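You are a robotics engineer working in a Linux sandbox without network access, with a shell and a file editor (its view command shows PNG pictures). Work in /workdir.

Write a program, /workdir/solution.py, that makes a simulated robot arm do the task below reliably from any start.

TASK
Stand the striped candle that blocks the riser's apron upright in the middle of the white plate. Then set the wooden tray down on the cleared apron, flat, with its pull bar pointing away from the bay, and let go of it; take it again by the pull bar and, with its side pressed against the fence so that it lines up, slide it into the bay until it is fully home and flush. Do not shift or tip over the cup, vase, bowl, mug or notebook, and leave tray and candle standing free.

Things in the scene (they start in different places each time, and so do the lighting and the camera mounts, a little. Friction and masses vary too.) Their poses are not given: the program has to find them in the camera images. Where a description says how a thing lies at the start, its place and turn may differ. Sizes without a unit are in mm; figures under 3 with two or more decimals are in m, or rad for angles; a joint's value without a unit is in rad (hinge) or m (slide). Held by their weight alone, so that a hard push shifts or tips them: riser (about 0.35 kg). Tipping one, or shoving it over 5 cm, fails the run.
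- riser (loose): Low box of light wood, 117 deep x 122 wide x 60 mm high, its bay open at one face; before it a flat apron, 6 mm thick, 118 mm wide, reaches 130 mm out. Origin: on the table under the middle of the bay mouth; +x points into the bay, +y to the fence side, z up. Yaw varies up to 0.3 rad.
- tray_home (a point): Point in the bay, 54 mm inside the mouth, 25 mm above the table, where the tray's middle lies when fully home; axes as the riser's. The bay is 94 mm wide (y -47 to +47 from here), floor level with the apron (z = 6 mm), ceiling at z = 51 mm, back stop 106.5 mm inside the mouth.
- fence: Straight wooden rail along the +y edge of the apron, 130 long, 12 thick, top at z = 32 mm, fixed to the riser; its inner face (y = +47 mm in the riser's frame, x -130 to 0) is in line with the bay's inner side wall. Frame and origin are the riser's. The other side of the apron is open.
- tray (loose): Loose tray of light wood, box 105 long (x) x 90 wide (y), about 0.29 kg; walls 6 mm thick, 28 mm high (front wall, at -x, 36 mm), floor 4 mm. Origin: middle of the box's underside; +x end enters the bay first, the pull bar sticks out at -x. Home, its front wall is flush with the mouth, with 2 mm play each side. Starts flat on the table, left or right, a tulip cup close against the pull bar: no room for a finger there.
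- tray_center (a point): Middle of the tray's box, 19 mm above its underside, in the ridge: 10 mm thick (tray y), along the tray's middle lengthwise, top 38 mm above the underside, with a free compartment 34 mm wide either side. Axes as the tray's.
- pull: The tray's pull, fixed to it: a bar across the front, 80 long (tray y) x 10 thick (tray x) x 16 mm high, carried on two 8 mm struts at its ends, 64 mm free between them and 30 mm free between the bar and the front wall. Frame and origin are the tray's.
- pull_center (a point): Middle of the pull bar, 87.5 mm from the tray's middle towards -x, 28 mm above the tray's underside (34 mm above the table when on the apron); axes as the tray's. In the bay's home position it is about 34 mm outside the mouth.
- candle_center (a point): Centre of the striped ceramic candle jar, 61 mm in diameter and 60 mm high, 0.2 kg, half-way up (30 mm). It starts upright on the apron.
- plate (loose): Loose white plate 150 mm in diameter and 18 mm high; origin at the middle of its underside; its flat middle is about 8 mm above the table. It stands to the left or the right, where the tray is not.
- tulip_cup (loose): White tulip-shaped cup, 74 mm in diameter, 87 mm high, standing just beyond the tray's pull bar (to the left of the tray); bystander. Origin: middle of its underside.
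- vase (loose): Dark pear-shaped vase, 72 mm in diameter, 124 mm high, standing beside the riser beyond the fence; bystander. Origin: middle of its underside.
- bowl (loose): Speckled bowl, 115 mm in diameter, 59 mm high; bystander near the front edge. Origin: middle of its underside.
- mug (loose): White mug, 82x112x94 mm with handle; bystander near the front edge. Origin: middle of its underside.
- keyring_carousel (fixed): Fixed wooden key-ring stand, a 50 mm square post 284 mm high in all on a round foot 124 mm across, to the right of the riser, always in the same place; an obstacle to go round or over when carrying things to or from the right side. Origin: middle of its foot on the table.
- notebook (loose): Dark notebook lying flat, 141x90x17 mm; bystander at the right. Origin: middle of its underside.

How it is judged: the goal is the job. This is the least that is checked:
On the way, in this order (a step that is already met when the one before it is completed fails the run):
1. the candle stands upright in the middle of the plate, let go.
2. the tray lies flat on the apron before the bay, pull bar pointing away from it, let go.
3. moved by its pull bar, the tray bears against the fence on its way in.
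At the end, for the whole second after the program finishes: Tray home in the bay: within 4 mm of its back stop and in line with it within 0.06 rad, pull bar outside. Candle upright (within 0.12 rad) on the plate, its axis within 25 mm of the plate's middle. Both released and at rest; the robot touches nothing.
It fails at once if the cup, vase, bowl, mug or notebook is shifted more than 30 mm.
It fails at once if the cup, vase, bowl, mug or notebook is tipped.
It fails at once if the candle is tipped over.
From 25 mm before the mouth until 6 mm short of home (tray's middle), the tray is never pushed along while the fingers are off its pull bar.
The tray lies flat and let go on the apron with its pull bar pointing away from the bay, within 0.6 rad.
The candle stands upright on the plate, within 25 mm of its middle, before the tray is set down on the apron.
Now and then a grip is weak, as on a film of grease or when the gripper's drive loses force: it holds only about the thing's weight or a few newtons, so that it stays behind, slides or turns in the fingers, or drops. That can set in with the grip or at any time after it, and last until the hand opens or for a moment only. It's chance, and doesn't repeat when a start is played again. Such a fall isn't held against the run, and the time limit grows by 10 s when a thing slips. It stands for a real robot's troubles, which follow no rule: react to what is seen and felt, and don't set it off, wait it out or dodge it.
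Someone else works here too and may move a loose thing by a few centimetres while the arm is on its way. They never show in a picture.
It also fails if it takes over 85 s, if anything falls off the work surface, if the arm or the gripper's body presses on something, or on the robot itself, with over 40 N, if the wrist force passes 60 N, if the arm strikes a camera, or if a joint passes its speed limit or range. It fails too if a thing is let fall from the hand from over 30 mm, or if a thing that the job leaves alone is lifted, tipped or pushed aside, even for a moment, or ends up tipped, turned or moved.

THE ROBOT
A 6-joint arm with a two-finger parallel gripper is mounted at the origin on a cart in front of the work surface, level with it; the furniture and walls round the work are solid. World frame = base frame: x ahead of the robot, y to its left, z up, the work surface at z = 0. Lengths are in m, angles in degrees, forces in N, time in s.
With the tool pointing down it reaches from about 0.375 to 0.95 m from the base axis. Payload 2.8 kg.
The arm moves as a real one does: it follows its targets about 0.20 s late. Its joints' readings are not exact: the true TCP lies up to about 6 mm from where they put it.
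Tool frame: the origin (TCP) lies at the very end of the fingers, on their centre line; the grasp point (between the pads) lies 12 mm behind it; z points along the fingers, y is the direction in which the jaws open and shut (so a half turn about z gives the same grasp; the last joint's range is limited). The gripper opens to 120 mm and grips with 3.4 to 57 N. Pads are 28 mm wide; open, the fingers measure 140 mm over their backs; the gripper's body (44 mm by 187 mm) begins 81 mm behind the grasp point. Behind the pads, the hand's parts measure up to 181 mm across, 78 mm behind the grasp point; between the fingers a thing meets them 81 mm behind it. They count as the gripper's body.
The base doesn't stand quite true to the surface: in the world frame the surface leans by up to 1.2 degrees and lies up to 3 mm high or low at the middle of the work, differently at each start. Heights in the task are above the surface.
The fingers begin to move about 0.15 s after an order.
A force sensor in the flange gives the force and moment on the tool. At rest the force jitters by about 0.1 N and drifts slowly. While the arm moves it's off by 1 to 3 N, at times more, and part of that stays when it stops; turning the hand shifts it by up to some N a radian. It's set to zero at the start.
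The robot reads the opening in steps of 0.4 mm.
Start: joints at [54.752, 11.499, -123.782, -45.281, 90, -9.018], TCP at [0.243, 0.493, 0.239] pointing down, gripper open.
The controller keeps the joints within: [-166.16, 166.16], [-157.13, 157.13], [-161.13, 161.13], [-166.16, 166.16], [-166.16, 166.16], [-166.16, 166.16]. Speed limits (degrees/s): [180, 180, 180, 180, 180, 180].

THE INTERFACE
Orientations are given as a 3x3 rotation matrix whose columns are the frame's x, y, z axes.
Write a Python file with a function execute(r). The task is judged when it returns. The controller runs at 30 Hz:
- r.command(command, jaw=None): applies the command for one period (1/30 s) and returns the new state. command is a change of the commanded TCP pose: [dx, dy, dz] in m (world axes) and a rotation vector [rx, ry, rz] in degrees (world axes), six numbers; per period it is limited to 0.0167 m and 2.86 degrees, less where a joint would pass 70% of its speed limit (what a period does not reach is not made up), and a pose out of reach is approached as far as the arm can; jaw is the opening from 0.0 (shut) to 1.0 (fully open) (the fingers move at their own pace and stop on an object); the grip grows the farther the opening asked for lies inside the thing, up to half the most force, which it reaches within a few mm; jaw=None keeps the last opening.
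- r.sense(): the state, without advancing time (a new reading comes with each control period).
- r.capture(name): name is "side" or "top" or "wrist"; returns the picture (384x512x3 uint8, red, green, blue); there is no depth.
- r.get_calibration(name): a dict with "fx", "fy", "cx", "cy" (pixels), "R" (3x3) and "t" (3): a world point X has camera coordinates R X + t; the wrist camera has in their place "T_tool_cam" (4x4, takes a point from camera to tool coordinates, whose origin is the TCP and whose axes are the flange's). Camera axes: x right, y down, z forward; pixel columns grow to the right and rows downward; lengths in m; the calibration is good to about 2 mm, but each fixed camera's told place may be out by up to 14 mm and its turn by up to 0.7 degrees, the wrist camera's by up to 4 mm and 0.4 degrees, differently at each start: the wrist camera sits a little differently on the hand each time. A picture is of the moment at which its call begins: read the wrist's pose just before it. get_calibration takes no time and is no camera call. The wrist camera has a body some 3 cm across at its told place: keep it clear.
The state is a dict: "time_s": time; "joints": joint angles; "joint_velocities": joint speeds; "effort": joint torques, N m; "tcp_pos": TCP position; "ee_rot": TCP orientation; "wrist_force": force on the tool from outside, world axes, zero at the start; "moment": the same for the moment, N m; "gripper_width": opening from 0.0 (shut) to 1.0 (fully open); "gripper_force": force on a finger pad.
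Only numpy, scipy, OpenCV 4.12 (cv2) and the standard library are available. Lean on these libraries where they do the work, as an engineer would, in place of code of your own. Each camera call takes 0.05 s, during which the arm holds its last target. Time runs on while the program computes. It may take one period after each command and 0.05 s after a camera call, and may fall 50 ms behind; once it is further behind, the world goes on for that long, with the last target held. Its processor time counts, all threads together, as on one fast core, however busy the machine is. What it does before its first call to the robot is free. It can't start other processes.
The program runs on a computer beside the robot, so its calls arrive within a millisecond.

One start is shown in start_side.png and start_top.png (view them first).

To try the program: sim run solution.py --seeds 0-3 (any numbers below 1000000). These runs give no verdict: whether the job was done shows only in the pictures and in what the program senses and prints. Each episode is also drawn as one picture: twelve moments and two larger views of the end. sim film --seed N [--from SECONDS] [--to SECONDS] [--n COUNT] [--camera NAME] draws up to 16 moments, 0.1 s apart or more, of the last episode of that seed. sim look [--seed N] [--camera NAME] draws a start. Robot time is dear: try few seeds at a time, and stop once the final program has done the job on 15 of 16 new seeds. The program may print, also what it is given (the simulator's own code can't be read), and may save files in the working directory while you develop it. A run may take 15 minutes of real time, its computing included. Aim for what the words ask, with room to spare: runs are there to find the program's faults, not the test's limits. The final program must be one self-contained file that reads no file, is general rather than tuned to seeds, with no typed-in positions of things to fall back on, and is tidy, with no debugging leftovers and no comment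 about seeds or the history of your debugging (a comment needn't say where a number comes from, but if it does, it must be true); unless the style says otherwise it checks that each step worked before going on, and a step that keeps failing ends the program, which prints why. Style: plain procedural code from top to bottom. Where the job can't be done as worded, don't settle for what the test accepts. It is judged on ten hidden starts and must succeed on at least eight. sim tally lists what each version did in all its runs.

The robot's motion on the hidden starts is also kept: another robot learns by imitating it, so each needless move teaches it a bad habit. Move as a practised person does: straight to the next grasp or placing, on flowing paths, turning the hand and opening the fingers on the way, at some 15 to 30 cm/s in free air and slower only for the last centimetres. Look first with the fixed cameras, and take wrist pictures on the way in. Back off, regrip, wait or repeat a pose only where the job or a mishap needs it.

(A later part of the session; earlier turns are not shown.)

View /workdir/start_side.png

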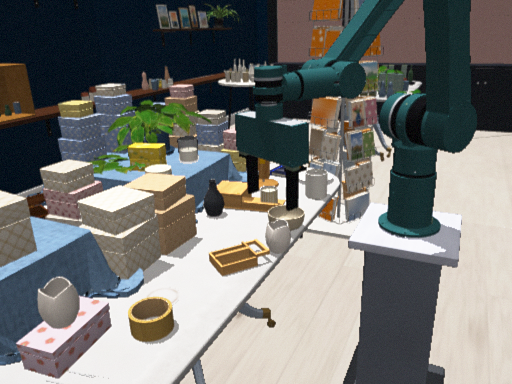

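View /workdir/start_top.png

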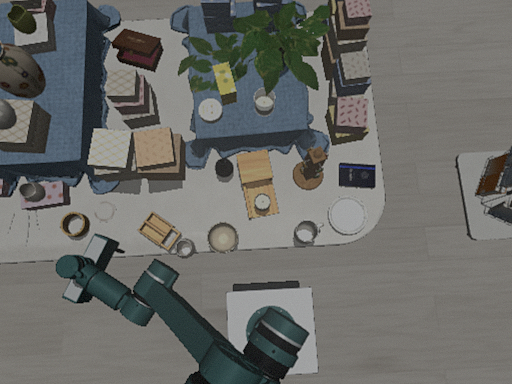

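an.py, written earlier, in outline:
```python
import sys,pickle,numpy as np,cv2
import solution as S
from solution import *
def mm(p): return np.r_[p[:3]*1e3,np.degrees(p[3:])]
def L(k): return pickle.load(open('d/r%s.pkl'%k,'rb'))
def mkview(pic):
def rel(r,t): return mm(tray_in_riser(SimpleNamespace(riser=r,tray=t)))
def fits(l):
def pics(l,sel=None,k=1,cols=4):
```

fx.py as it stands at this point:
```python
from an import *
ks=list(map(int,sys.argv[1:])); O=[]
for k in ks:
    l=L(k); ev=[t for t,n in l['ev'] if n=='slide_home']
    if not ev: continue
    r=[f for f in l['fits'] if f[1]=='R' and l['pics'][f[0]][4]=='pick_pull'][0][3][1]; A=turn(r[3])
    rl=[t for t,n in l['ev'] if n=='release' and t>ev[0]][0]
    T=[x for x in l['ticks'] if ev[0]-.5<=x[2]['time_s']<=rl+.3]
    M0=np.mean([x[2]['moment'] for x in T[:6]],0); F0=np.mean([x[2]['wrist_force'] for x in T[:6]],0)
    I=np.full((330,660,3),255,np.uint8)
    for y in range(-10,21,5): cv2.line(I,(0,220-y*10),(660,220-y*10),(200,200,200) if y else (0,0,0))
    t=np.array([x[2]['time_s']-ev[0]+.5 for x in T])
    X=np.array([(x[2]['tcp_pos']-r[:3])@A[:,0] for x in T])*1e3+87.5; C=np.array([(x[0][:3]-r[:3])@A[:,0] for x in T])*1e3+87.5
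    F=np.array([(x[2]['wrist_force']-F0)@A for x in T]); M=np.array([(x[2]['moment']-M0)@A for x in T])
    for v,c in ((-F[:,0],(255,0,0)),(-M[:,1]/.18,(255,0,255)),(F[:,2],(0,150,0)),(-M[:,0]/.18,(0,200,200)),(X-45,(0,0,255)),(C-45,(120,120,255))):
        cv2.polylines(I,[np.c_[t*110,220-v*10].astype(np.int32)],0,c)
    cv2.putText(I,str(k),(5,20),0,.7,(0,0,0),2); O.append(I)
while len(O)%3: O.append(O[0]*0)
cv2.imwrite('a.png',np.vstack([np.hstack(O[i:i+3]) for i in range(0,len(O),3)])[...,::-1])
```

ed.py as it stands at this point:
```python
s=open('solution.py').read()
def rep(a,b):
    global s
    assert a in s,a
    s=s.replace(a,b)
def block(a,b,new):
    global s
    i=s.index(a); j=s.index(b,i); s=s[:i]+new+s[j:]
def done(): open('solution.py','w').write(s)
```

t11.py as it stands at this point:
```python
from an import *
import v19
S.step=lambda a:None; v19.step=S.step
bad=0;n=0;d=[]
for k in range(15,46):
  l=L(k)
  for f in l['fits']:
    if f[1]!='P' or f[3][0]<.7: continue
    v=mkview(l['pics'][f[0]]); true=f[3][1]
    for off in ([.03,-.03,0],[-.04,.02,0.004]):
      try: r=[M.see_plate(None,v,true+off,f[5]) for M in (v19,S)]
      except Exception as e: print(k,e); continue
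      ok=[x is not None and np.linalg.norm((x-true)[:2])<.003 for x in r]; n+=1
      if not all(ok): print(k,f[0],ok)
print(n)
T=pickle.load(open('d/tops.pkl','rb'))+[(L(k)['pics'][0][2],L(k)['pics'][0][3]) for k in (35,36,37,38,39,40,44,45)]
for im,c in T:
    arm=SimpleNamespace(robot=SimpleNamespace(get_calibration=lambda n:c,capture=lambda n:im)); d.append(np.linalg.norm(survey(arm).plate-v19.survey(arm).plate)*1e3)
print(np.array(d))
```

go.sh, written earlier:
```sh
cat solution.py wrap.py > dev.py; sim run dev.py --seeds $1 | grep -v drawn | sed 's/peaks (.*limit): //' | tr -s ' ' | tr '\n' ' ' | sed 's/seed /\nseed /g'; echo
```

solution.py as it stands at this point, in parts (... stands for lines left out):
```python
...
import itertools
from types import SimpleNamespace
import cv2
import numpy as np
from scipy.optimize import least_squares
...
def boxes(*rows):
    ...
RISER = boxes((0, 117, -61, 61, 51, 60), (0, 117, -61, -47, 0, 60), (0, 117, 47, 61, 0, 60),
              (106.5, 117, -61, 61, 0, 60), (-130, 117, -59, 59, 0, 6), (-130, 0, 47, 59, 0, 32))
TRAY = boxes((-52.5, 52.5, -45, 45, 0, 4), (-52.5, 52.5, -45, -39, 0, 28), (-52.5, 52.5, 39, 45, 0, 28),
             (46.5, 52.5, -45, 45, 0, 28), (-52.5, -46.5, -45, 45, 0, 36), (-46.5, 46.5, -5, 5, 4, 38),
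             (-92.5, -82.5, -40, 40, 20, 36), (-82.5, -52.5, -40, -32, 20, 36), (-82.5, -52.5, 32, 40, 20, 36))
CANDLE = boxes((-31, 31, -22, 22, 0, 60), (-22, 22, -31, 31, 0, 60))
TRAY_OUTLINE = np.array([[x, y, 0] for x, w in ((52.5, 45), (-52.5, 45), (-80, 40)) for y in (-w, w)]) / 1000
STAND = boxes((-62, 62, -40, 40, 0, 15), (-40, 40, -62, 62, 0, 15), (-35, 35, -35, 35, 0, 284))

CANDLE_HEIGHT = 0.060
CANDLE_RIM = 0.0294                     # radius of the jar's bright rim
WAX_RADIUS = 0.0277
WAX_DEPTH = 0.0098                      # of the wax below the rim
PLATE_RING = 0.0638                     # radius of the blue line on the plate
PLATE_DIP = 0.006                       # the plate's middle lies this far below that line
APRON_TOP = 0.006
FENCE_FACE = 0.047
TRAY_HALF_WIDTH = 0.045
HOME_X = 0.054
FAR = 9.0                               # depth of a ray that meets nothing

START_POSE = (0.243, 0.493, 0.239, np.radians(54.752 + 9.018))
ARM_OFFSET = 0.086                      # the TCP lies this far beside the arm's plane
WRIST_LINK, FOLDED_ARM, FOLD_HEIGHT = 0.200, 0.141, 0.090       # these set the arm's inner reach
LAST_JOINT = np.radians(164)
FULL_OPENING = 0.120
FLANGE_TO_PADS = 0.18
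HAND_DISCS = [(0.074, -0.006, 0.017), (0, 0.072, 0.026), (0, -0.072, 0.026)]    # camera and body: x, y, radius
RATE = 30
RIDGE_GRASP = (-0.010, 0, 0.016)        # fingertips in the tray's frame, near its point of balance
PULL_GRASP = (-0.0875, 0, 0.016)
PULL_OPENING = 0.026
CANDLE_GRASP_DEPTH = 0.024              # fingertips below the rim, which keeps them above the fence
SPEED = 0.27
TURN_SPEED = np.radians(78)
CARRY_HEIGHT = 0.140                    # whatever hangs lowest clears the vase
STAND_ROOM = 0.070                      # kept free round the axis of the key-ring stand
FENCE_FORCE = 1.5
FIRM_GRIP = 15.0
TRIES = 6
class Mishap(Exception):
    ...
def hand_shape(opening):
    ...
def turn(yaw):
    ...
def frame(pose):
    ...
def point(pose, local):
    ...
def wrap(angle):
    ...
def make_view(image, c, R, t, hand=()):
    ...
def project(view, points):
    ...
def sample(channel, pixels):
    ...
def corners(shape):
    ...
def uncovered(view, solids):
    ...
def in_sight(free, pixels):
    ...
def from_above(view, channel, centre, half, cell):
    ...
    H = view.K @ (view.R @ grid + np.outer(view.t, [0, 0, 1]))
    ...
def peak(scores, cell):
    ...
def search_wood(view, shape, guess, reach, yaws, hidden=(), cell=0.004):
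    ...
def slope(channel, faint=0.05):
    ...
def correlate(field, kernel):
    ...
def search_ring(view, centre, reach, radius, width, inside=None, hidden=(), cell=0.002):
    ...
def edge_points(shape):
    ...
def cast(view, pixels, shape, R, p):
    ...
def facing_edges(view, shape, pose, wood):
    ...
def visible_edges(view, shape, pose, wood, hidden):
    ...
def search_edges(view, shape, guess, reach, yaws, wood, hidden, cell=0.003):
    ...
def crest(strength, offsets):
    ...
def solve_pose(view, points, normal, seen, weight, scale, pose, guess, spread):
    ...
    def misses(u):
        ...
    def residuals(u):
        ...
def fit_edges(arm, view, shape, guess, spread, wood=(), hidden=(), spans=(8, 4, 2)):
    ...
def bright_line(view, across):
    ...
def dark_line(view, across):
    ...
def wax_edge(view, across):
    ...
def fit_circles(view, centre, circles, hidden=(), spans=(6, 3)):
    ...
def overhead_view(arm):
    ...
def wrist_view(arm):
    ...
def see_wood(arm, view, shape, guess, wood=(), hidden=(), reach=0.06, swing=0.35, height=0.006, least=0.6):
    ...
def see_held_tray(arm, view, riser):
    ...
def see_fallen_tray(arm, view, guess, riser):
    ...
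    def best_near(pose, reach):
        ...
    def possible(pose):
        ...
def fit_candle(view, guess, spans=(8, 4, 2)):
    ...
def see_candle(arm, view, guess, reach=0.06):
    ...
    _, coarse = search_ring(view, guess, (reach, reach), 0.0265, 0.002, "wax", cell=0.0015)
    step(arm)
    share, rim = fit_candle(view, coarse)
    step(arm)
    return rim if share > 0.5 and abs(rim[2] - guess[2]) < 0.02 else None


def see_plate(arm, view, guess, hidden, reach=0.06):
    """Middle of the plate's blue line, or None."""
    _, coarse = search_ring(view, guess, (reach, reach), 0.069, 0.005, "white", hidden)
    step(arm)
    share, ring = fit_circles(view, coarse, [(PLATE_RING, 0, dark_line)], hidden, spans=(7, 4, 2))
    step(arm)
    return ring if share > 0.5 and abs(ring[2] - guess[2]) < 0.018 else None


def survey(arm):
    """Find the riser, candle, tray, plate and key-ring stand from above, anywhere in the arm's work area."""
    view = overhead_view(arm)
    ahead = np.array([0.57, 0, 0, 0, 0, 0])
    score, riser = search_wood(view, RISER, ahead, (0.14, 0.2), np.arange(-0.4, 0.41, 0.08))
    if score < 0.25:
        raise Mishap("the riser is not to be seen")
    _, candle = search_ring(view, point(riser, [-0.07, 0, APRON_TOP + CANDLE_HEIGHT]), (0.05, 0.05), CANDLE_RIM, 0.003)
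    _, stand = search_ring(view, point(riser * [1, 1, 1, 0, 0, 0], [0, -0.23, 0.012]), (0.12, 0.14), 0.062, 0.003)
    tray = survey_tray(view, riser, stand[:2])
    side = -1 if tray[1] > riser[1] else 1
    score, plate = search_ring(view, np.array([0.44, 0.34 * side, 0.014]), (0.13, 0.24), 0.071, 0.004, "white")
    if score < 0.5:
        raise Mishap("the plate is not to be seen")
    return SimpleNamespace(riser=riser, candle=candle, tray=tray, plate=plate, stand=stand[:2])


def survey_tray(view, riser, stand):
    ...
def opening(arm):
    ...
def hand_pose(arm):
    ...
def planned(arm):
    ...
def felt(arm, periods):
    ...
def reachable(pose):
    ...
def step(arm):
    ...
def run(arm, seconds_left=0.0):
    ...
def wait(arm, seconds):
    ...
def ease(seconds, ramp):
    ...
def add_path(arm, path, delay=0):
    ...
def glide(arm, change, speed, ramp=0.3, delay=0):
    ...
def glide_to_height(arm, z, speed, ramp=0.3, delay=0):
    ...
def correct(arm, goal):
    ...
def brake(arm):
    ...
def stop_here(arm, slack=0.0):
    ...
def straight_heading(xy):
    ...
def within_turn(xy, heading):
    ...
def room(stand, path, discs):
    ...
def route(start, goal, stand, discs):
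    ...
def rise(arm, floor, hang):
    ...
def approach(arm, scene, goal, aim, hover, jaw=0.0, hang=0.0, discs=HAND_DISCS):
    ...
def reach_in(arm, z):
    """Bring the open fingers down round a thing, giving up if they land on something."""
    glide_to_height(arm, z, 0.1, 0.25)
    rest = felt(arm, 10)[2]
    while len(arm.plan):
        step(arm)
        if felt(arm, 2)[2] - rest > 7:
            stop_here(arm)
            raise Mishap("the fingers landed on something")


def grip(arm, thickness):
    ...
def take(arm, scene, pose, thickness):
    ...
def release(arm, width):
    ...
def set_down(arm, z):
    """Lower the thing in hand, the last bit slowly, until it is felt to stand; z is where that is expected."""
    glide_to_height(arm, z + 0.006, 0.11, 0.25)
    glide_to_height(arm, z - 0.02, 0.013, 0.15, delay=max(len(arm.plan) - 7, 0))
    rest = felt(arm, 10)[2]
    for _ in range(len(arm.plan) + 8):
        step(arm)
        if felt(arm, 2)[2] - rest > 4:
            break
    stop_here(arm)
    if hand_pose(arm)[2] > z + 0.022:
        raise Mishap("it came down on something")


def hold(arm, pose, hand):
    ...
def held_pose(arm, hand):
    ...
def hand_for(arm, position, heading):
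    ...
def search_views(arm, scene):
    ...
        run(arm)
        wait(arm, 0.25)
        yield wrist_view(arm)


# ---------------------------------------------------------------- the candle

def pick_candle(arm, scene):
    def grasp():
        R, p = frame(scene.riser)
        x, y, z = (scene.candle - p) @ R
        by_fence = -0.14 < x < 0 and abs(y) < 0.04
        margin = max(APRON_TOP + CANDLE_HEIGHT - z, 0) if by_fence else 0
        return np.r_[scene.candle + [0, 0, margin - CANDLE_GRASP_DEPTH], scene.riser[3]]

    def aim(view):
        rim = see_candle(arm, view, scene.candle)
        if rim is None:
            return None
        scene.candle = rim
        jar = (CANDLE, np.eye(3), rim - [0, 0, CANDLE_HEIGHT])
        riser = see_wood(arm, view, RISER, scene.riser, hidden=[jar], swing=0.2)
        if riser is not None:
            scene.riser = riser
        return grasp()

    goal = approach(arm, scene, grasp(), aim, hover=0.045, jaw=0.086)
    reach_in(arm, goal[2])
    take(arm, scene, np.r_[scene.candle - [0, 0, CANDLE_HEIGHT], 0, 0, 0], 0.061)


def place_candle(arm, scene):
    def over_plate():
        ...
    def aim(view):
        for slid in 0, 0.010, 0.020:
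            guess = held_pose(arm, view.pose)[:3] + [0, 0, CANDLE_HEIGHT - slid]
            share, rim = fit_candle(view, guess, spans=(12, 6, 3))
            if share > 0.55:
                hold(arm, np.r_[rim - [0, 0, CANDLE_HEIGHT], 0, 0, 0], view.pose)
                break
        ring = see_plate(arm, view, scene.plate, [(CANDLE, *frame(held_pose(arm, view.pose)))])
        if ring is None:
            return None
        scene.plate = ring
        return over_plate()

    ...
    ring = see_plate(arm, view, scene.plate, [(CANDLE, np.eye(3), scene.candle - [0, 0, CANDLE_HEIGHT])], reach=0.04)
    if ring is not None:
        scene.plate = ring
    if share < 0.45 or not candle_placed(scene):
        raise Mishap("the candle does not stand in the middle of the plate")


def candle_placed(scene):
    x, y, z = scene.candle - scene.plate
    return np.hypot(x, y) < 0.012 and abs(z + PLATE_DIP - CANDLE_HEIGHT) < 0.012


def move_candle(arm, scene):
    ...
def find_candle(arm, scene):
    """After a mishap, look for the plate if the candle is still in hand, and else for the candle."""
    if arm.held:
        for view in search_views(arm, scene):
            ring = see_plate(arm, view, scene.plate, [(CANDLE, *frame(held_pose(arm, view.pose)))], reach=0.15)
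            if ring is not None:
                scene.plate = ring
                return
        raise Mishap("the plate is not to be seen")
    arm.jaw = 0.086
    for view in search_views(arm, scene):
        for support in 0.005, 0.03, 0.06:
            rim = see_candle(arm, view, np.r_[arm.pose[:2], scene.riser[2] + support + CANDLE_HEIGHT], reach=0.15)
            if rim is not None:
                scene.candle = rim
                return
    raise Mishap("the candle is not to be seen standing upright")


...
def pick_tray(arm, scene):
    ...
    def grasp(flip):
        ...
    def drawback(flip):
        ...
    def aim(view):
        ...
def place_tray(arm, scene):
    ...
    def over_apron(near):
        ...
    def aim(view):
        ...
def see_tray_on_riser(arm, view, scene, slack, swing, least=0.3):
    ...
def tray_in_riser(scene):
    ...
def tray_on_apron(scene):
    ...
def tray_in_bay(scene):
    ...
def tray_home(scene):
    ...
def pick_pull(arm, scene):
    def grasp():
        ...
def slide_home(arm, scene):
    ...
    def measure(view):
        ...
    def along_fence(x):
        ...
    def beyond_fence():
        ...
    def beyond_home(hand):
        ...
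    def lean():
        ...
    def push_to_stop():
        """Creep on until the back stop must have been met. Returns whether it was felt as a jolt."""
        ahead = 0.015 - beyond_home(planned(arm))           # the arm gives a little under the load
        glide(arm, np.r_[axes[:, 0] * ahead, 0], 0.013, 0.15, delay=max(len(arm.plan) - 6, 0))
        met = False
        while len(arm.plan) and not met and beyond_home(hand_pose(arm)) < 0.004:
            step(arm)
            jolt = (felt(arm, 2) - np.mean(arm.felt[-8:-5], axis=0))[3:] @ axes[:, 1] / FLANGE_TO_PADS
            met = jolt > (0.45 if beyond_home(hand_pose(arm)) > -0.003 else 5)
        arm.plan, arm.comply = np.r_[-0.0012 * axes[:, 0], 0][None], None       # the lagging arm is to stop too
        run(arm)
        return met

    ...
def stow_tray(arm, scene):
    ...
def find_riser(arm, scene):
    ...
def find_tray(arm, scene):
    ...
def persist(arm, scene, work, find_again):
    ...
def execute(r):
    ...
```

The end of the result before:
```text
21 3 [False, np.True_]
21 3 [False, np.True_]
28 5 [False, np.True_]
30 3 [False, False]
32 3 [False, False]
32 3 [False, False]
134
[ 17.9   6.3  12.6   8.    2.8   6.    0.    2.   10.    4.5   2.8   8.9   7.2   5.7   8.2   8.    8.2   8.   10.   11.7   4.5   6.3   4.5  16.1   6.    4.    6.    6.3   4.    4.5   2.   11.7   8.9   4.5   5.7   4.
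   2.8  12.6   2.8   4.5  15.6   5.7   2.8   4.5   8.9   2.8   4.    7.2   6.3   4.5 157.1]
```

```bash
cd /workdir && export OPENBLAS_NUM_THREADS=1; cat > t12.py <<'E'
from an import *
import v19
E=[];seen=set()
for k in range(15,46):
  l=L(k); P=[f for f in l['fits'] if f[1]=='P' and f[3][0]>.8]; R=[f for f in l['fits'] if f[1]=='R' and f[3][0]>.9]
  if not P or not R or 'survey' not in l: continue
  key=tuple(np.round(l['survey']['riser'][:2]*100))
  if key in seen: continue
  seen.add(key)
  im,c=l['pics'][0][2:4]; arm=SimpleNamespace(robot=SimpleNamespace(get_calibration=lambda n:c,capture=lambda n:im))
  o=survey(arm); true=P[0][3][1][:2]-(R[0][3][1][:2]-o.riser[:2]); v=overhead_view(arm)
  ce=np.r_[o.plate]
  row=[v19.survey(arm).plate,o.plate]+[search_ring(v,ce,(.02,.02),r,w,'white')[1] for r,w in((.069,.005),(.067,.004),(.074,.003))]
  print(k,*[(p[:2]-true)*1e3 for p in row])
E
python3 t12.py
```

```text
20 [ 25.7 -23. ] [ 13.7 -19. ] [ 15.7 -21. ] [ 15.7 -23. ] [ 13.7 -19. ]
21 [ -1.7 -12.6] [-3.7 -8.6] [-3.7 -8.6] [-3.7 -6.6] [-3.7 -8.6]
22 [-6.3  7.1] [-6.3  1.1] [-6.3  1.1] [-8.3  1.1] [-6.3  1.1]
23 [-22.5 -17.9] [-20.5 -23.9] [-20.5 -21.9] [-18.5 -19.9] [-20.5 -25.9]
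24 [ 1.  22.7] [-7.  26.7] [-7.  28.7] [-9.  32.7] [-5.  26.7]
25 [ -9.9 -16.8] [ -9.9 -12.8] [ -9.9 -10.8] [-5.9 -8.8] [ -9.9 -12.8]
28 [-18.3   1.9] [-14.3  -0.1] [-16.3  -2.1] [-16.3  -2.1] [-14.3  -0.1]
29 [  6.1 -10. ] [ -1.9 -10. ] [-1.9 -8. ] [-3.9 -6. ] [ -1.9 -10. ]
30 [-10.8  -1.2] [-10.8  -1.2] [-10.8  -3.2] [-12.8  -3.2] [-6.8  2.8]
31 [-4.4 -7.8] [-4.4 -1.8] [-4.4 -3.8] [-6.4 -1.8] [-0.4  0.2]
32 [-5.6 -7.9] [-5.6 -5.9] [-5.6 -5.9] [-5.6 -5.9] [-7.6 -3.9]
35 [ 14.3 -16.4] [ 16.3 -12.4] [ 18.3 -10.4] [22.3 -8.4] [ 16.3 -12.4]
36 [-6.7 -1.7] [1.3 2.3] [1.3 2.3] [1.3 4.3] [-0.7  0.3]
37 [0.6 9.9] [-1.4 11.9] [-1.4 11.9] [-1.4  9.9] [-1.4 13.9]
38 [-5.5 -8. ] [-5.5 -4. ] [-7.5 -4. ] [-7.5 -4. ] [-7.5 -4. ]
39 [-4.4 12. ] [-8.4  6. ] [-8.4  6. ] [-8.4  6. ] [-6.4  2. ]
40 [-6.9  9.9] [-0.9  7.9] [-0.9  5.9] [-0.9  5.9] [-0.9  7.9]
44 [14.1 -5.9] [10.1 -3.9] [10.1 -3.9] [ 6.1 -3.9] [10.1 -3.9]
```

```bash
cd /workdir && export OPENBLAS_NUM_THREADS=1; sh go.sh 201,203 | tail -3; python3 sm.py 46 47 | grep -v '^  [CT] '; python3 fx.py 44 45 46 47
```

View /workdir/a.png

```text

seed 201: ran (28.92 s, 0.12 s of it while the program computed)  {'wrist_N': 8.14, 'joint_speed': 0.43}  printed:  Done: the candle stands on the plate and the tray is home.  log 46 
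seed 203: ran (27.36 s, 0.12 s of it while the program computed)  {'wrist_N': 13.28, 'joint_speed': 0.47}; upsets: ['plate was moved 23 mm at 6.1 s']  printed:  Done: the candle stands on the plate and the tray is home.  log 47 2 run 
== log 46 T 27.6 grips 3 j6 164 j3 -151
  P [ 392. -252.   14.] 3:0.66(11,2,14) 4:0.97(2,-16,-12) 5:0.80(2,-15,-10)
  R [586.   60.    0.    4.6] 2:0.95(-2,-14,-7,-2) 2:0.98(-2,-14,-7,-2) 8:0.83(-0,-17,-10,-3) 9:0.98(-3,-14,-8,-2) 10:0.78(-2,-14,-9,-2) 11:0.82(-1,-13,-8,-2) 11:0.34(-2,1,-9,-2) 12:0.81(-2,-12,-8,-2) 13:0.95(-1,-11,-7,-3) 13:0.95(-1,-11,-7,-3)
  candle-plate 0.45 [15.  18.  75.6]  tray 10:0.94(-61.0,-5.1,6.8,0.3) 11:0.84(-60.0,-5.8,6.4,0.2) 12:0.69(-12.5,0.8,6.0,-0.0) 12:0.69(-12.2,1.1,6.0,-0.0) 12:0.74(-12.7,0.9,6.0,-0.0) 13:0.92(52.4,2.4,6.0,0.3)
  fence N [0.8 1.4 1.8 1.9 1.4 1.3 1.1 1.4] Fz [-1.6  1.7  4.7  5.4  5.2  0.8 -2.8  2.1]
== log 47 T 26.1 grips 3 j6 132 j3 -149
  P [ 412. -226.   14.] 3:0.96(-10,-24,0) 4:0.93(-21,-3,-4) 5:0.88(-21,-2,-2)
  R [586.   56.    0.   -9.2] 1:0.19(2,-7,-9,0) 1:0.87(-0,-28,-5,-0) 2:1.00(-2,-25,-7,-0) 8:0.86(-1,-28,-6,-0) 8:0.12(48,-19,-6,0) 9:1.00(-3,-25,-7,-0) 9:0.58(-23,-22,-7,0) 10:0.76(-1,-23,-7,0) 11:0.85(0,-24,-7,-0) 11:0.36(2,-10,-7,-0) 12:0.75(5,-21,-8,-0) 13:0.76(4,-21,-6,-0) 13:0.76(4,-21,-6,-0)
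  candle-plate 0.92 [ 0.6 -0.7 52.6]  tray 10:0.86(-62.5,-5.6,6.7,0.3) 11:0.75(-61.0,-5.0,6.2,0.9) 11:0.74(-60.8,-5.1,6.2,0.9) 11:0.53(-66.3,-5.1,6.3,1.0) 12:0.54(-19.0,1.5,6.1,-0.1) 12:0.48(-18.8,1.6,6.0,-0.1) 12:0.59(-19.5,1.5,6.1,-0.1) 13:0.80(54.2,0.3,6.1,-0.6)
  fence N [1.3 1.8 2.2 1.9 1.4 0.6 0.1 0.2] Fz [ 9.4  8.7  8.   8.7  6.1 -0.8 -2.9  0.5]
```

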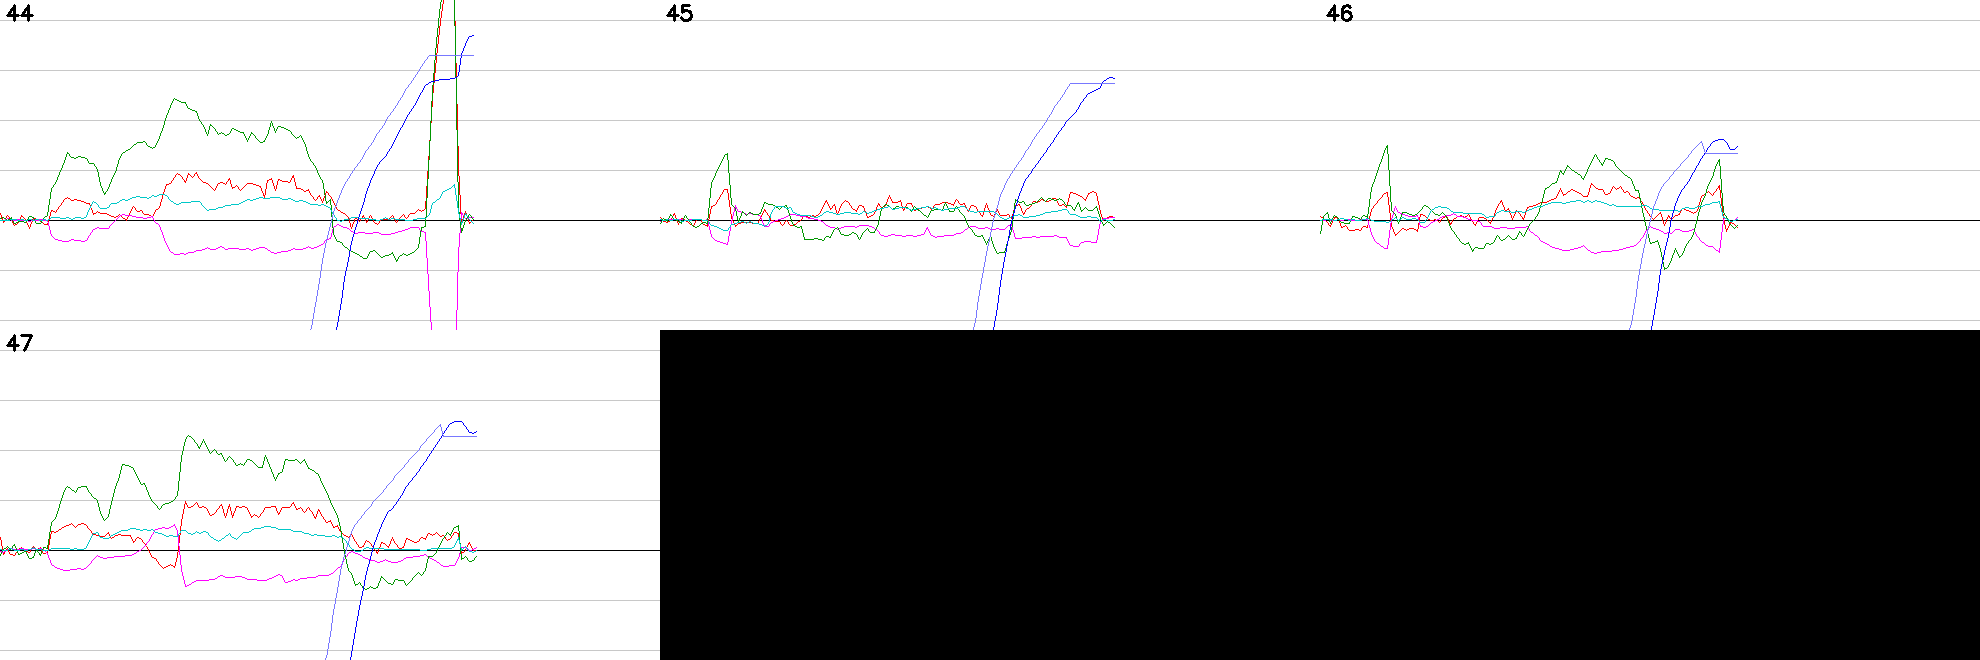

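```bash
cd /workdir && export OPENBLAS_NUM_THREADS=1; python3 -c "
from an import *
l=L(46); print(' '.join('%s@%.1f'%(n,t) for t,n in l['ev'])); fits(l); pics(l,sel=[1,2,3,4,5,6],k=1,cols=3)" | head -24
```

View /workdir/a.png

```text
pick_candle@0.0 reach_in@3.2 grip@4.0 place_candle@4.6 set_down@6.8 release@9.6 pick_tray@10.3 reach_in@14.0 grip@14.7 place_tray@15.3 set_down@19.0 release@20.3 pick_pull@20.5 reach_in@22.3 grip@22.9 slide_home@23.2 release@26.2
1 2.0 pick_candl z171 C 0.43 [501.4  33.4  72.6] d [ 0.7 -0.5  6.6] 
2 2.6 pick_candl z136 C 0.76 [501.7  32.9  59.8] d [-0.5 -2.5 -6.2] 
2 2.6 pick_candl z136 R 0.95 [584.1  46.3  -6.6   3.   -0.1  -0.1] d [ -1.9 -13.7  -6.6  -1.6] 
2 2.6 pick_candl z136 R 0.98 [583.8  45.9  -7.4   2.7  -0.1   0.1] d [-2.2 -2.1 -7.4 -1.9] 
3 5.9 place_cand z168 C 0.82 [ 429.1 -111.4  192.1] d [ 0.4  0.4 -0.6] 
3 5.9 place_cand z168 P 0.66 [ 403.1 -249.9   28.2] d [ 7.1  6.1 14.2] 
4 6.7 place_cand z153 C 0.72 [ 402.5 -244.8  176.7] d [ 0. -0.  0.] 
4 6.7 place_cand z153 P 0.97 [ 394.  -267.6    2.2] d [  0.9  -5.8 -26. ] 
5 10.1 place_cand z 38 C 0.45 [ 409.4 -249.1   79.6] d [ 6.3  0.5 -2.6] 
5 10.1 place_cand z 38 P 0.80 [ 394.4 -267.1    4. ] d [  1.3  -7.2 -24.2] 
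6 12.9 pick_tray z135 T 0.90 [389.1 462.8  -4.5 208.1   0.4  -0.2] d [ -2.9 -11.2  -4.5   0.1] 
6 12.9 pick_tray z135 T 0.95 [389.1 462.7  -4.3 208.1   0.3  -0.2] d [ 0.1  3.7 -4.3  0.1] 
7 13.7 pick_tray z108 T 0.97 [387.9 460.5  -2.3 208.1   0.4  -0.3] d [-1.2 -2.2  2.1  0. ] 
8 17.9 place_tray z149 T 0.95 [492.9 145.2 132.   50.9  -1.   -0.1] d [ 0.3 -2.  -1.  -2.7] 
8 17.9 place_tray z149 R 0.83 [585.9  43.3 -10.4   1.9  -0.5  -0. ] d [ 1.8 -3.  -3.8 -1. ] 
9 18.7 place_tray z131 T 0.97 [523.6  42.  113.9   3.7  -0.2  -0.2] d [ 0.3  0.1 -0.4 -0.2] 
9 18.7 place_tray z131 R 0.98 [583.2  45.7  -7.7   2.7  -0.4  -0.1] d [-2.7  2.4  2.7  0.8] 
10 22.0 pick_pull z 76 R 0.78 [583.9  46.2  -8.6   2.6  -0.4  -0.1] d [ 0.8  0.5 -0.9 -0.1] 
10 22.0 pick_pull z 76 T 0.94 [523.2  38.4  -1.9   2.9  -0.4  -0.1] d [0.4 0.  0.8 0.1] [-61.   -5.1   6.8   0.3]
11 23.2 slide_home z 15 R 0.82 [584.5  46.9  -8.5   2.7  -0.4  -0.1] d [0.6 0.7 0.1 0. ] 
11 23.2 slide_home z 15 R 0.34 [583.9  60.9  -8.6   2.9  -0.4  -0.1] d [-0.1 -0.3 -0.   0.2] 
11 23.2 slide_home z 15 T 0.84 [524.9  38.3  -2.1   2.9  -0.4  -0.2] d [ 1.7 -0.   0.4 -0. ] [-60.  -19.7   6.4  -0. ]
12 25.0 slide_home z 13 R 0.81 [584.1  48.4  -7.5   2.4  -0.4  -0.1] d [-0.5  1.4  1.  -0.3]
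```

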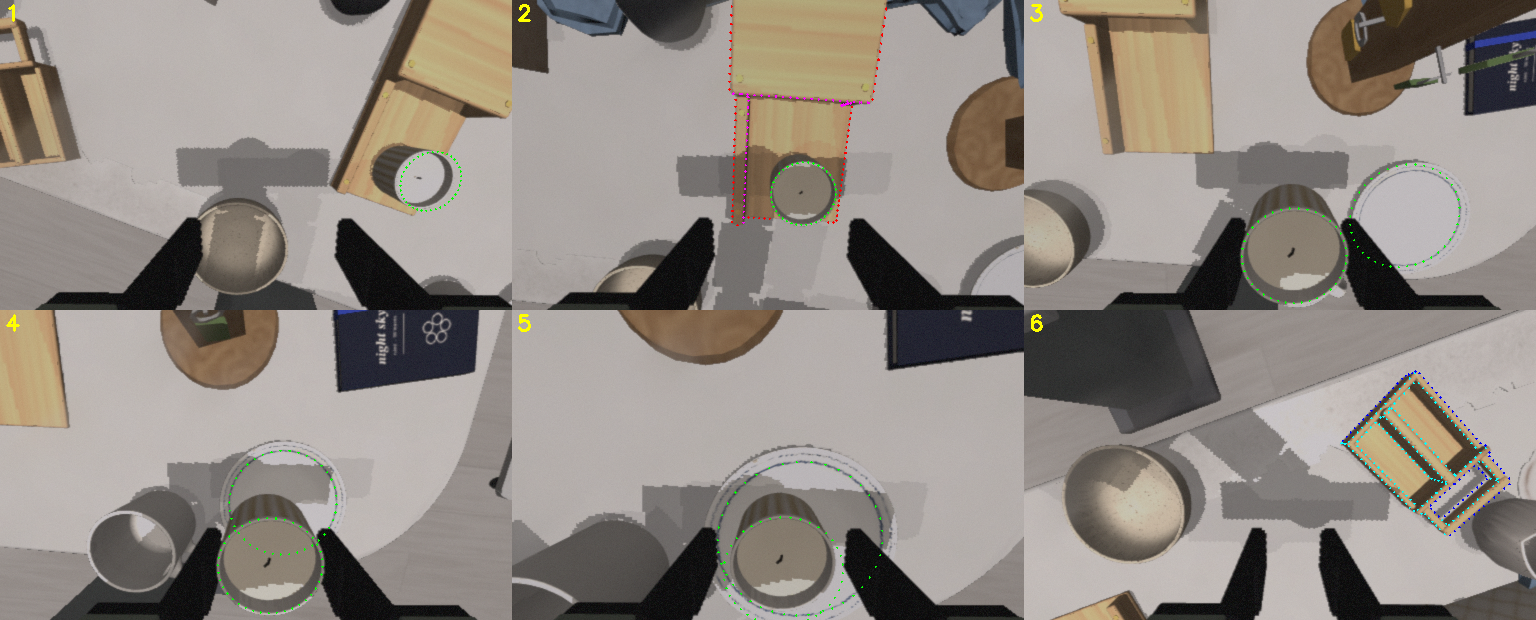

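```bash
cd /workdir && export OPENBLAS_NUM_THREADS=1; cat > e5.py <<'E'
from ed import *
block('def see_plate','def survey(','''def see_plate(arm, view, scene, candle, reach=0.06):
    """Measure the middle of the plate's blue line past the candle at that pose. Returns whether it was made out."""
    hidden, height = [(CANDLE, *frame(candle))], scene.riser[2] + PLATE_LINE
    _, coarse = search_ring(view, np.r_[scene.plate[:2], height], (reach, reach), 0.069, 0.005, "white", hidden)
    best = 0.6
    for shift in 0.005 * np.array([[0, 0, 0], [1, 0, 0], [-1, 0, 0], [0, 1, 0], [0, -1, 0]]):     # it has other lines
        step(arm)
        share, ring = fit_circles(view, coarse + shift, [(PLATE_RING, 0, dark_line)], hidden, spans=(7, 4, 2))
        if share > best and abs(ring[2] - height) < 0.016:
            best, scene.plate = share, ring
        if best > 0.8:
            break
    step(arm)
    return best > 0.6


''')
rep('''PLATE_DIP = 0.006 ''','''PLATE_LINE = 0.014                      # its height
PLATE_DIP = 0.006 ''')
rep("np.array([0.44, 0.34 * side, 0.014]), (0.13, 0.24), 0.071, 0.004, \"white\")","np.array([0.44, 0.34 * side, PLATE_LINE]), (0.13, 0.24), 0.071, 0.004, \"white\")")
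rep('''        rim = see_candle(arm, view, scene.candle)
''','''        rim = see_candle(arm, view, np.r_[scene.candle[:2], height])
''')
rep('''    goal = approach(arm, scene, grasp(), aim, hover=0.045, jaw=0.086)''','''    height = scene.candle[2]
    goal = approach(arm, scene, grasp(), aim, hover=0.045, jaw=0.086)''')
block('''        ring = see_plate(arm, view, scene.plate, [(CANDLE, *frame(held_pose(arm, view.pose)))])''','def candle_placed','''        return over_plate() if see_plate(arm, view, scene, held_pose(arm, view.pose)) else None

    goal = approach(arm, scene, over_plate(), aim, hover=0.045, hang=-arm.load[2])
    set_down(arm, goal[2])
    scene.candle, arm.load = held_pose(arm, hand_pose(arm))[:3] + [0, 0, CANDLE_HEIGHT], None
    release(arm, 0.082)
    rise(arm, scene.riser[2], 0)
    wait(arm, 0.2)
    view = wrist_view(arm)
    share, scene.candle = fit_candle(view, scene.candle)
    if not (share > 0.55 and see_plate(arm, view, scene, standing(scene.candle), 0.04) and candle_placed(scene)):
        raise Mishap("the candle is not seen standing in the middle of the plate")


''')
block('''            ring = see_plate(arm, view, scene.plate, [(CANDLE, *frame(held_pose(arm, view.pose)))], reach=0.15)''','''        raise Mishap("the plate is not to be seen")
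    arm.jaw''','''            if see_plate(arm, view, scene, held_pose(arm, view.pose), 0.15):
                return
''')
rep('''                scene.candle = rim
                return
''','''                scene.candle = rim
                see_plate(arm, view, scene, standing(rim))
                return
''')
rep('''def pick_candle(arm, scene):''','''def standing(rim):
    """The pose of the upright candle with its rim at rim."""
    return np.r_[rim - [0, 0, CANDLE_HEIGHT], 0, 0, 0]


def pick_candle(arm, scene):''')
rep('''        jar = (CANDLE, np.eye(3), rim - [0, 0, CANDLE_HEIGHT])
        riser = see_wood(arm, view, RISER, scene.riser, hidden=[jar], swing=0.2)''','''        riser = see_wood(arm, view, RISER, scene.riser, hidden=[(CANDLE, *frame(standing(rim)))], swing=0.2)''')
rep("np.r_[scene.candle - [0, 0, CANDLE_HEIGHT], 0, 0, 0], 0.061)","standing(scene.candle), 0.061)")
rep("hold(arm, np.r_[rim - [0, 0, CANDLE_HEIGHT], 0, 0, 0], view.pose)","hold(arm, standing(rim), view.pose)")
rep('''            break
    stop_here(arm)
    if hand_pose''','''            break
    else:
        raise Mishap("nothing is felt under it")
    stop_here(arm)
    if hand_pose''')
rep('''            jolt = (felt(arm, 2) - np.mean(arm.felt[-8:-5], axis=0))[3:] @ axes[:, 1] / FLANGE_TO_PADS
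''','''            change = felt(arm, 2) - np.mean(arm.felt[-8:-5], axis=0)
            friction = 0.4 * max(change[2] - 0.5, 0)        # of bearing down harder
            jolt = change[3:] @ axes[:, 1] / FLANGE_TO_PADS - friction
''')
done()
E
python3 e5.py; awk 'length>120{print FILENAME": "FNR}' solution.py; cat > t11.py <<'E'
from an import *
S.step=lambda a:None
n=0;dz=[];sh=[]
for k in range(20,48):
  l=L(k); P=[f for f in l['fits'] if f[1]=='P']; R=[f for f in l['fits'] if f[1]=='R' and f[3][0]>.85]
  if not P or not R: continue
  dz.append((P[-1][3][1][2]-R[0][3][1][2])*1e3); out=[]
  for f in P:
    v=mkview(l['pics'][f[0]]); true=P[-1][3][1]
    for off in ([.03,-.03,0],[-.02,.02,0.004]):
      sc=SimpleNamespace(plate=true+off,riser=R[0][3][1]); ok=see_plate(None,v,sc,np.r_[f[5][0][2],0,0,0]); n+=1
      e=(sc.plate-true)*1e3
      if not ok or np.abs(e).max()>6: out.append('%d %s %s (was %.2f)'%(f[0],ok,e,f[3][0]))
  if out: print(k,*out)
print(n,np.sort(dz))
for k in (26,27,28,29,30,32,35,36,37,38,39,40,41,42,43,44,45,46,47):
  l=L(k); ev=[t for t,n in l['ev'] if n=='slide_home'][0]; rl=[t for t,n in l['ev'] if n=='release' and t>ev][0]
  r=[f for f in l['fits'] if f[1]=='R' and l['pics'][f[0]][4]=='slide_home' and f[3][0]>.5][1][3][1]
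  T=[x[2] for x in l['ticks'] if ev<x[2]['time_s']<rl+.12]; A=turn(r[3]); m=np.array([[x['moment']@A[:,1]/.18,x['wrist_force'][2]] for x in T]); X=np.array([(x['tcp_pos']-r[:3])@A[:,0] for x in T])*1e3+87.5
  j=[(X[i],*(m[i-1:i+1].mean(0)-m[i-7:i-4].mean(0))) for i in range(8,len(T)) if X[i]>47]
  print(k,'old',['%.1f:%.2f'%a[:2] for a in j if a[1]>.45][:1],'new',['%.1f:%.2f'%(a[0],a[1]-.4*max(a[2]-.5,0)) for a in j if a[1]-.4*max(a[2]-.5,0)>.45][:2])
E
python3 t11.py
```

```text
21 3 True [-31.6 -15.2   1.5] (was 1.00) 3 True [-31.6 -15.2   1.5] (was 1.00)
29 3 True [-17.4   9.3   0.5] (was 1.00) 3 True [-17.4   9.3   0.5] (was 1.00)
39 3 True [-21.6 -20.2   0.6] (was 0.97) 3 True [-21.6 -20.2   0.6] (was 0.97)
44 3 True [ 10.6 -21.7   1.4] (was 0.98) 3 True [ 10.6 -21.7   1.4] (was 0.98)
47 3 True [ 10.9 -21.2   2. ] (was 0.96) 3 True [ 10.9 -21.2   2. ] (was 0.96)
152 [ 7.9  8.7 10.1 10.5 13.2 13.5 13.6 15.1 16.  16.1 16.3 16.6 16.8 16.8 17.  17.1 19.  19.  19.1 19.8 19.8 19.9 20.  20.6 20.6 21.  21.1]
26 old ['54.7:0.76'] new ['54.7:0.76', '54.8:0.96']
27 old ['54.6:0.78'] new ['54.6:0.78', '54.9:0.97']
28 old [] new []
29 old ['52.7:0.94'] new ['52.7:0.94', '52.8:1.12']
30 old ['53.5:0.50'] new ['53.5:0.50', '53.5:0.63']
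32 old ['47.9:1.19'] new ['55.7:0.57', '55.8:0.48']
35 old [] new []
36 old ['52.2:0.48'] new ['52.2:0.48', '52.5:0.70']
37 old [] new []
38 old ['53.2:0.79'] new ['53.2:0.64', '53.2:0.50']
39 old ['50.6:0.56'] new ['50.6:0.56', '50.7:0.84']
40 old [] new []
41 old ['52.3:0.74'] new ['52.3:0.74', '53.1:1.06']
42 old ['58.0:0.77'] new ['58.0:0.77', '58.4:0.97']
43 old ['53.3:0.80'] new ['53.9:0.52', '54.4:0.91']
44 old ['52.6:3.64'] new ['52.6:1.21', '52.7:4.88']
45 old ['47.1:0.94'] new ['54.7:0.46', '55.1:0.97']
46 old ['50.9:0.90'] new []
47 old ['50.0:0.66'] new []
```

```bash
cd /workdir && export OPENBLAS_NUM_THREADS=1; md5sum solution.py; cat > mont.py <<'E'
import sys,glob,cv2,numpy as np
O=[]
for s in sys.argv[1:]:
    f=max(glob.glob('pics/film_*_%s.png'%s),key=lambda f:int(f.split('_')[1])); I=cv2.imread(f)
    w=I[760:1040,130:570]; t=cv2.resize(I[830:990,680:1060],None,fx=1.75,fy=1.75,interpolation=cv2.INTER_CUBIC)
    J=np.hstack([w,t]); cv2.putText(J,s,(5,25),0,.9,(0,0,255),2); O.append(J)
if len(O)%2: O.append(O[0]*0)
cv2.imwrite('a.png',np.vstack([np.hstack(O[i:i+2]) for i in range(0,len(O),2)]))
E
sim run solution.py --seeds 300-305 | grep -v drawn; python3 mont.py 300 301 302 303 304 305
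```

View /workdir/a.png

```text
590cc0c9c44e486506fd60f5b5ed98d8  solution.py
seed 300: ran (28.98 s, 0.15 s of it while the program computed)
  peaks (forces smoothed over 0.04 s; joint_speed as a share of its limit): {'wrist_N': 12.99, 'joint_speed': 0.43}; upsets: ['plate was moved 15 mm at 6.8 s']
  printed:
    Done: the candle stands on the plate and the tray is home.
seed 301: ran (28.62 s, 0.16 s of it while the program computed)
  peaks (forces smoothed over 0.04 s; joint_speed as a share of its limit): {'wrist_N': 12.65, 'joint_speed': 0.45}; upsets: ['plate was moved 23 mm at 6.0 s']
  printed:
    Done: the candle stands on the plate and the tray is home.
seed 302: ran (28.31 s, 0.14 s of it while the program computed)
  peaks (forces smoothed over 0.04 s; joint_speed as a share of its limit): {'wrist_N': 11.99, 'joint_speed': 0.45}; upsets: ['plate was moved 35 mm at 5.8 s']
  printed:
    Done: the candle stands on the plate and the tray is home.
seed 303: ran (27.12 s, 0.23 s of it while the program computed)
  peaks (forces smoothed over 0.04 s; joint_speed as a share of its limit): {'wrist_N': 15.24, 'joint_speed': 0.61}
  printed:
    Done: the candle stands on the plate and the tray is home.
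seed 304: ran (27.52 s, 0.12 s of it while the program computed)
  peaks (forces smoothed over 0.04 s; joint_speed as a share of its limit): {'wrist_N': 14.18, 'joint_speed': 0.44}
  printed:
    Done: the candle stands on the plate and the tray is home.
seed 305: ran (26.6 s, 0.17 s of it while the program computed)
  peaks (forces smoothed over 0.04 s; joint_speed as a share of its limit): {'wrist_N': 14.26, 'joint_speed': 0.44}
  printed:
    Done: the candle stands on the plate and the tray is home.
6 run
```

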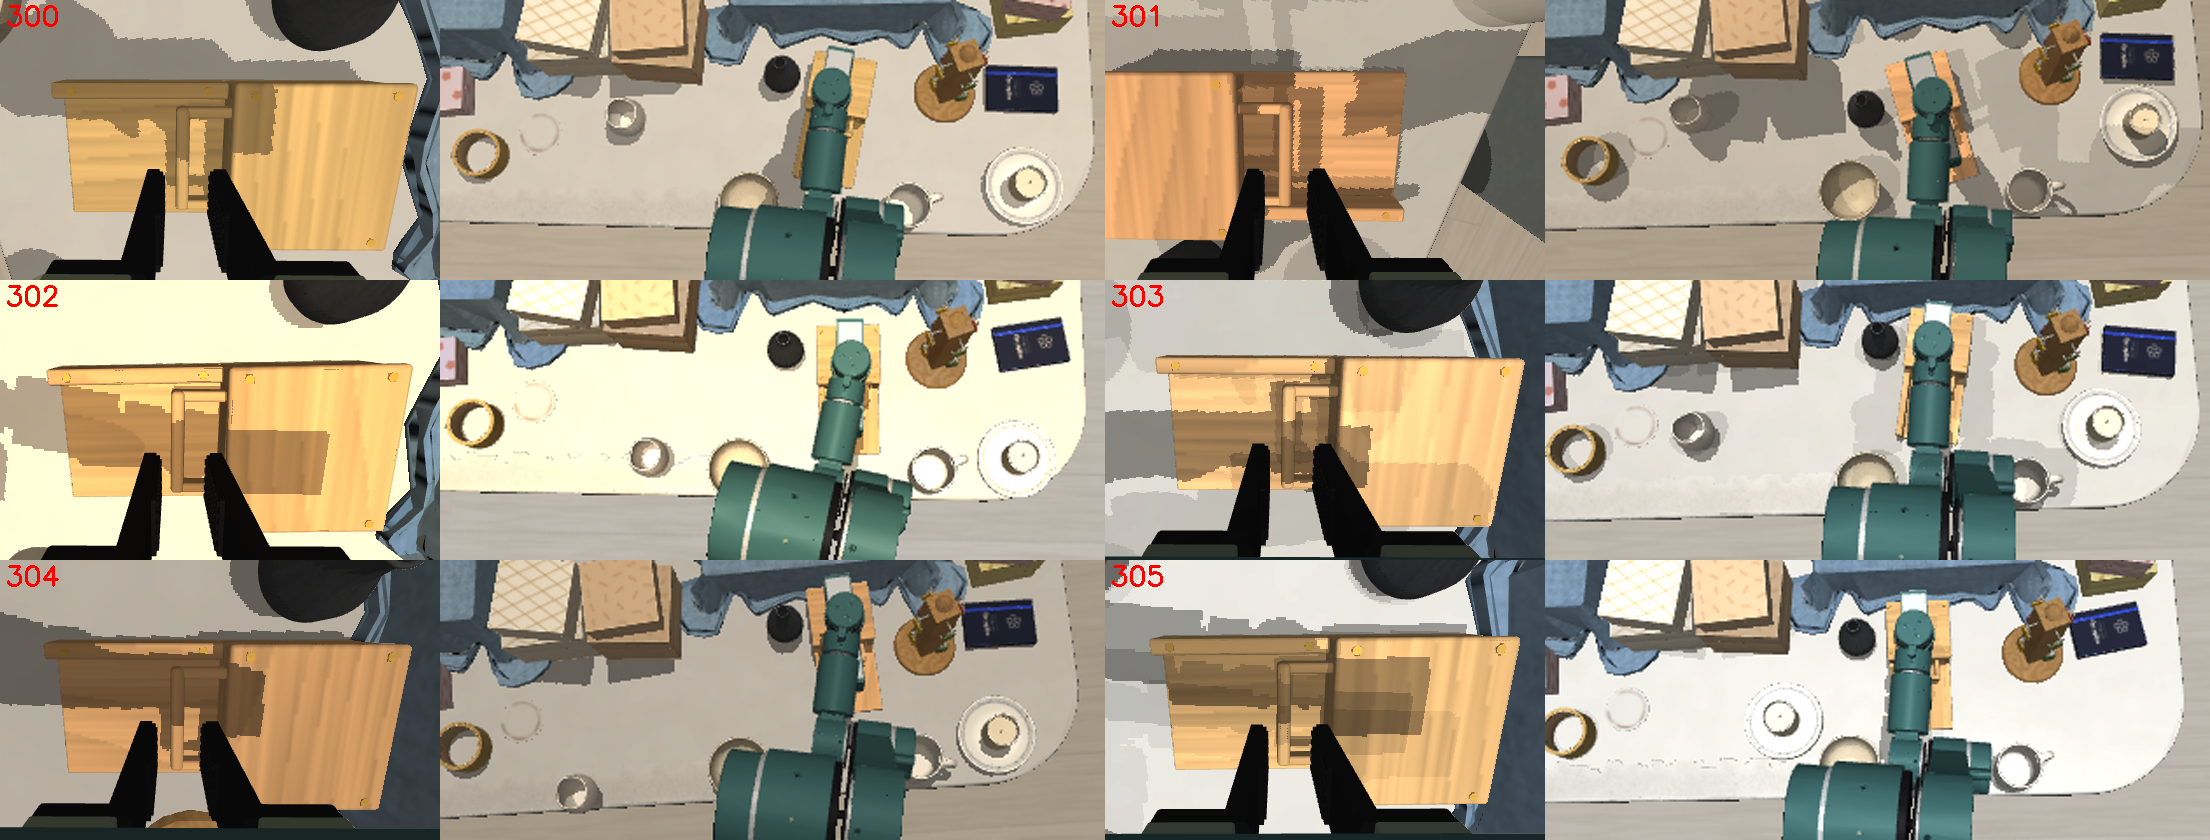

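```bash
cd /workdir && export OPENBLAS_NUM_THREADS=1; sim run solution.py --seeds 306-310 | grep -v drawn; python3 mont.py 306 307 308 309 310
```

View /workdir/a.png

```text
seed 306: ran (27.6 s, 0.17 s of it while the program computed)
  peaks (forces smoothed over 0.04 s; joint_speed as a share of its limit): {'wrist_N': 19.95, 'joint_speed': 0.46}; upsets: ['plate was moved 31 mm at 5.6 s']
  printed:
    Done: the candle stands on the plate and the tray is home.
seed 307: ran (27.47 s, 0.17 s of it while the program computed)
  peaks (forces smoothed over 0.04 s; joint_speed as a share of its limit): {'wrist_N': 19.08, 'joint_speed': 0.46}
  printed:
    Done: the candle stands on the plate and the tray is home.
seed 308: ran (25.7 s, 0.17 s of it while the program computed)
  peaks (forces smoothed over 0.04 s; joint_speed as a share of its limit): {'wrist_N': 10.21, 'joint_speed': 0.43}; upsets: ['plate was moved 21 mm at 1.0 s']
  printed:
    Done: the candle stands on the plate and the tray is home.
seed 309: ran (28.71 s, 0.17 s of it while the program computed)
  peaks (forces smoothed over 0.04 s; joint_speed as a share of its limit): {'wrist_N': 16.24, 'joint_speed': 0.43}
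  printed:
    Done: the candle stands on the plate and the tray is home.
seed 310: ran (27.74 s, 0.11 s of it while the program computed)
  peaks (forces smoothed over 0.04 s; joint_speed as a share of its limit): {'wrist_N': 10.96, 'joint_speed': 0.54}
  printed:
    Done: the candle stands on the plate and the tray is home.
5 run
```

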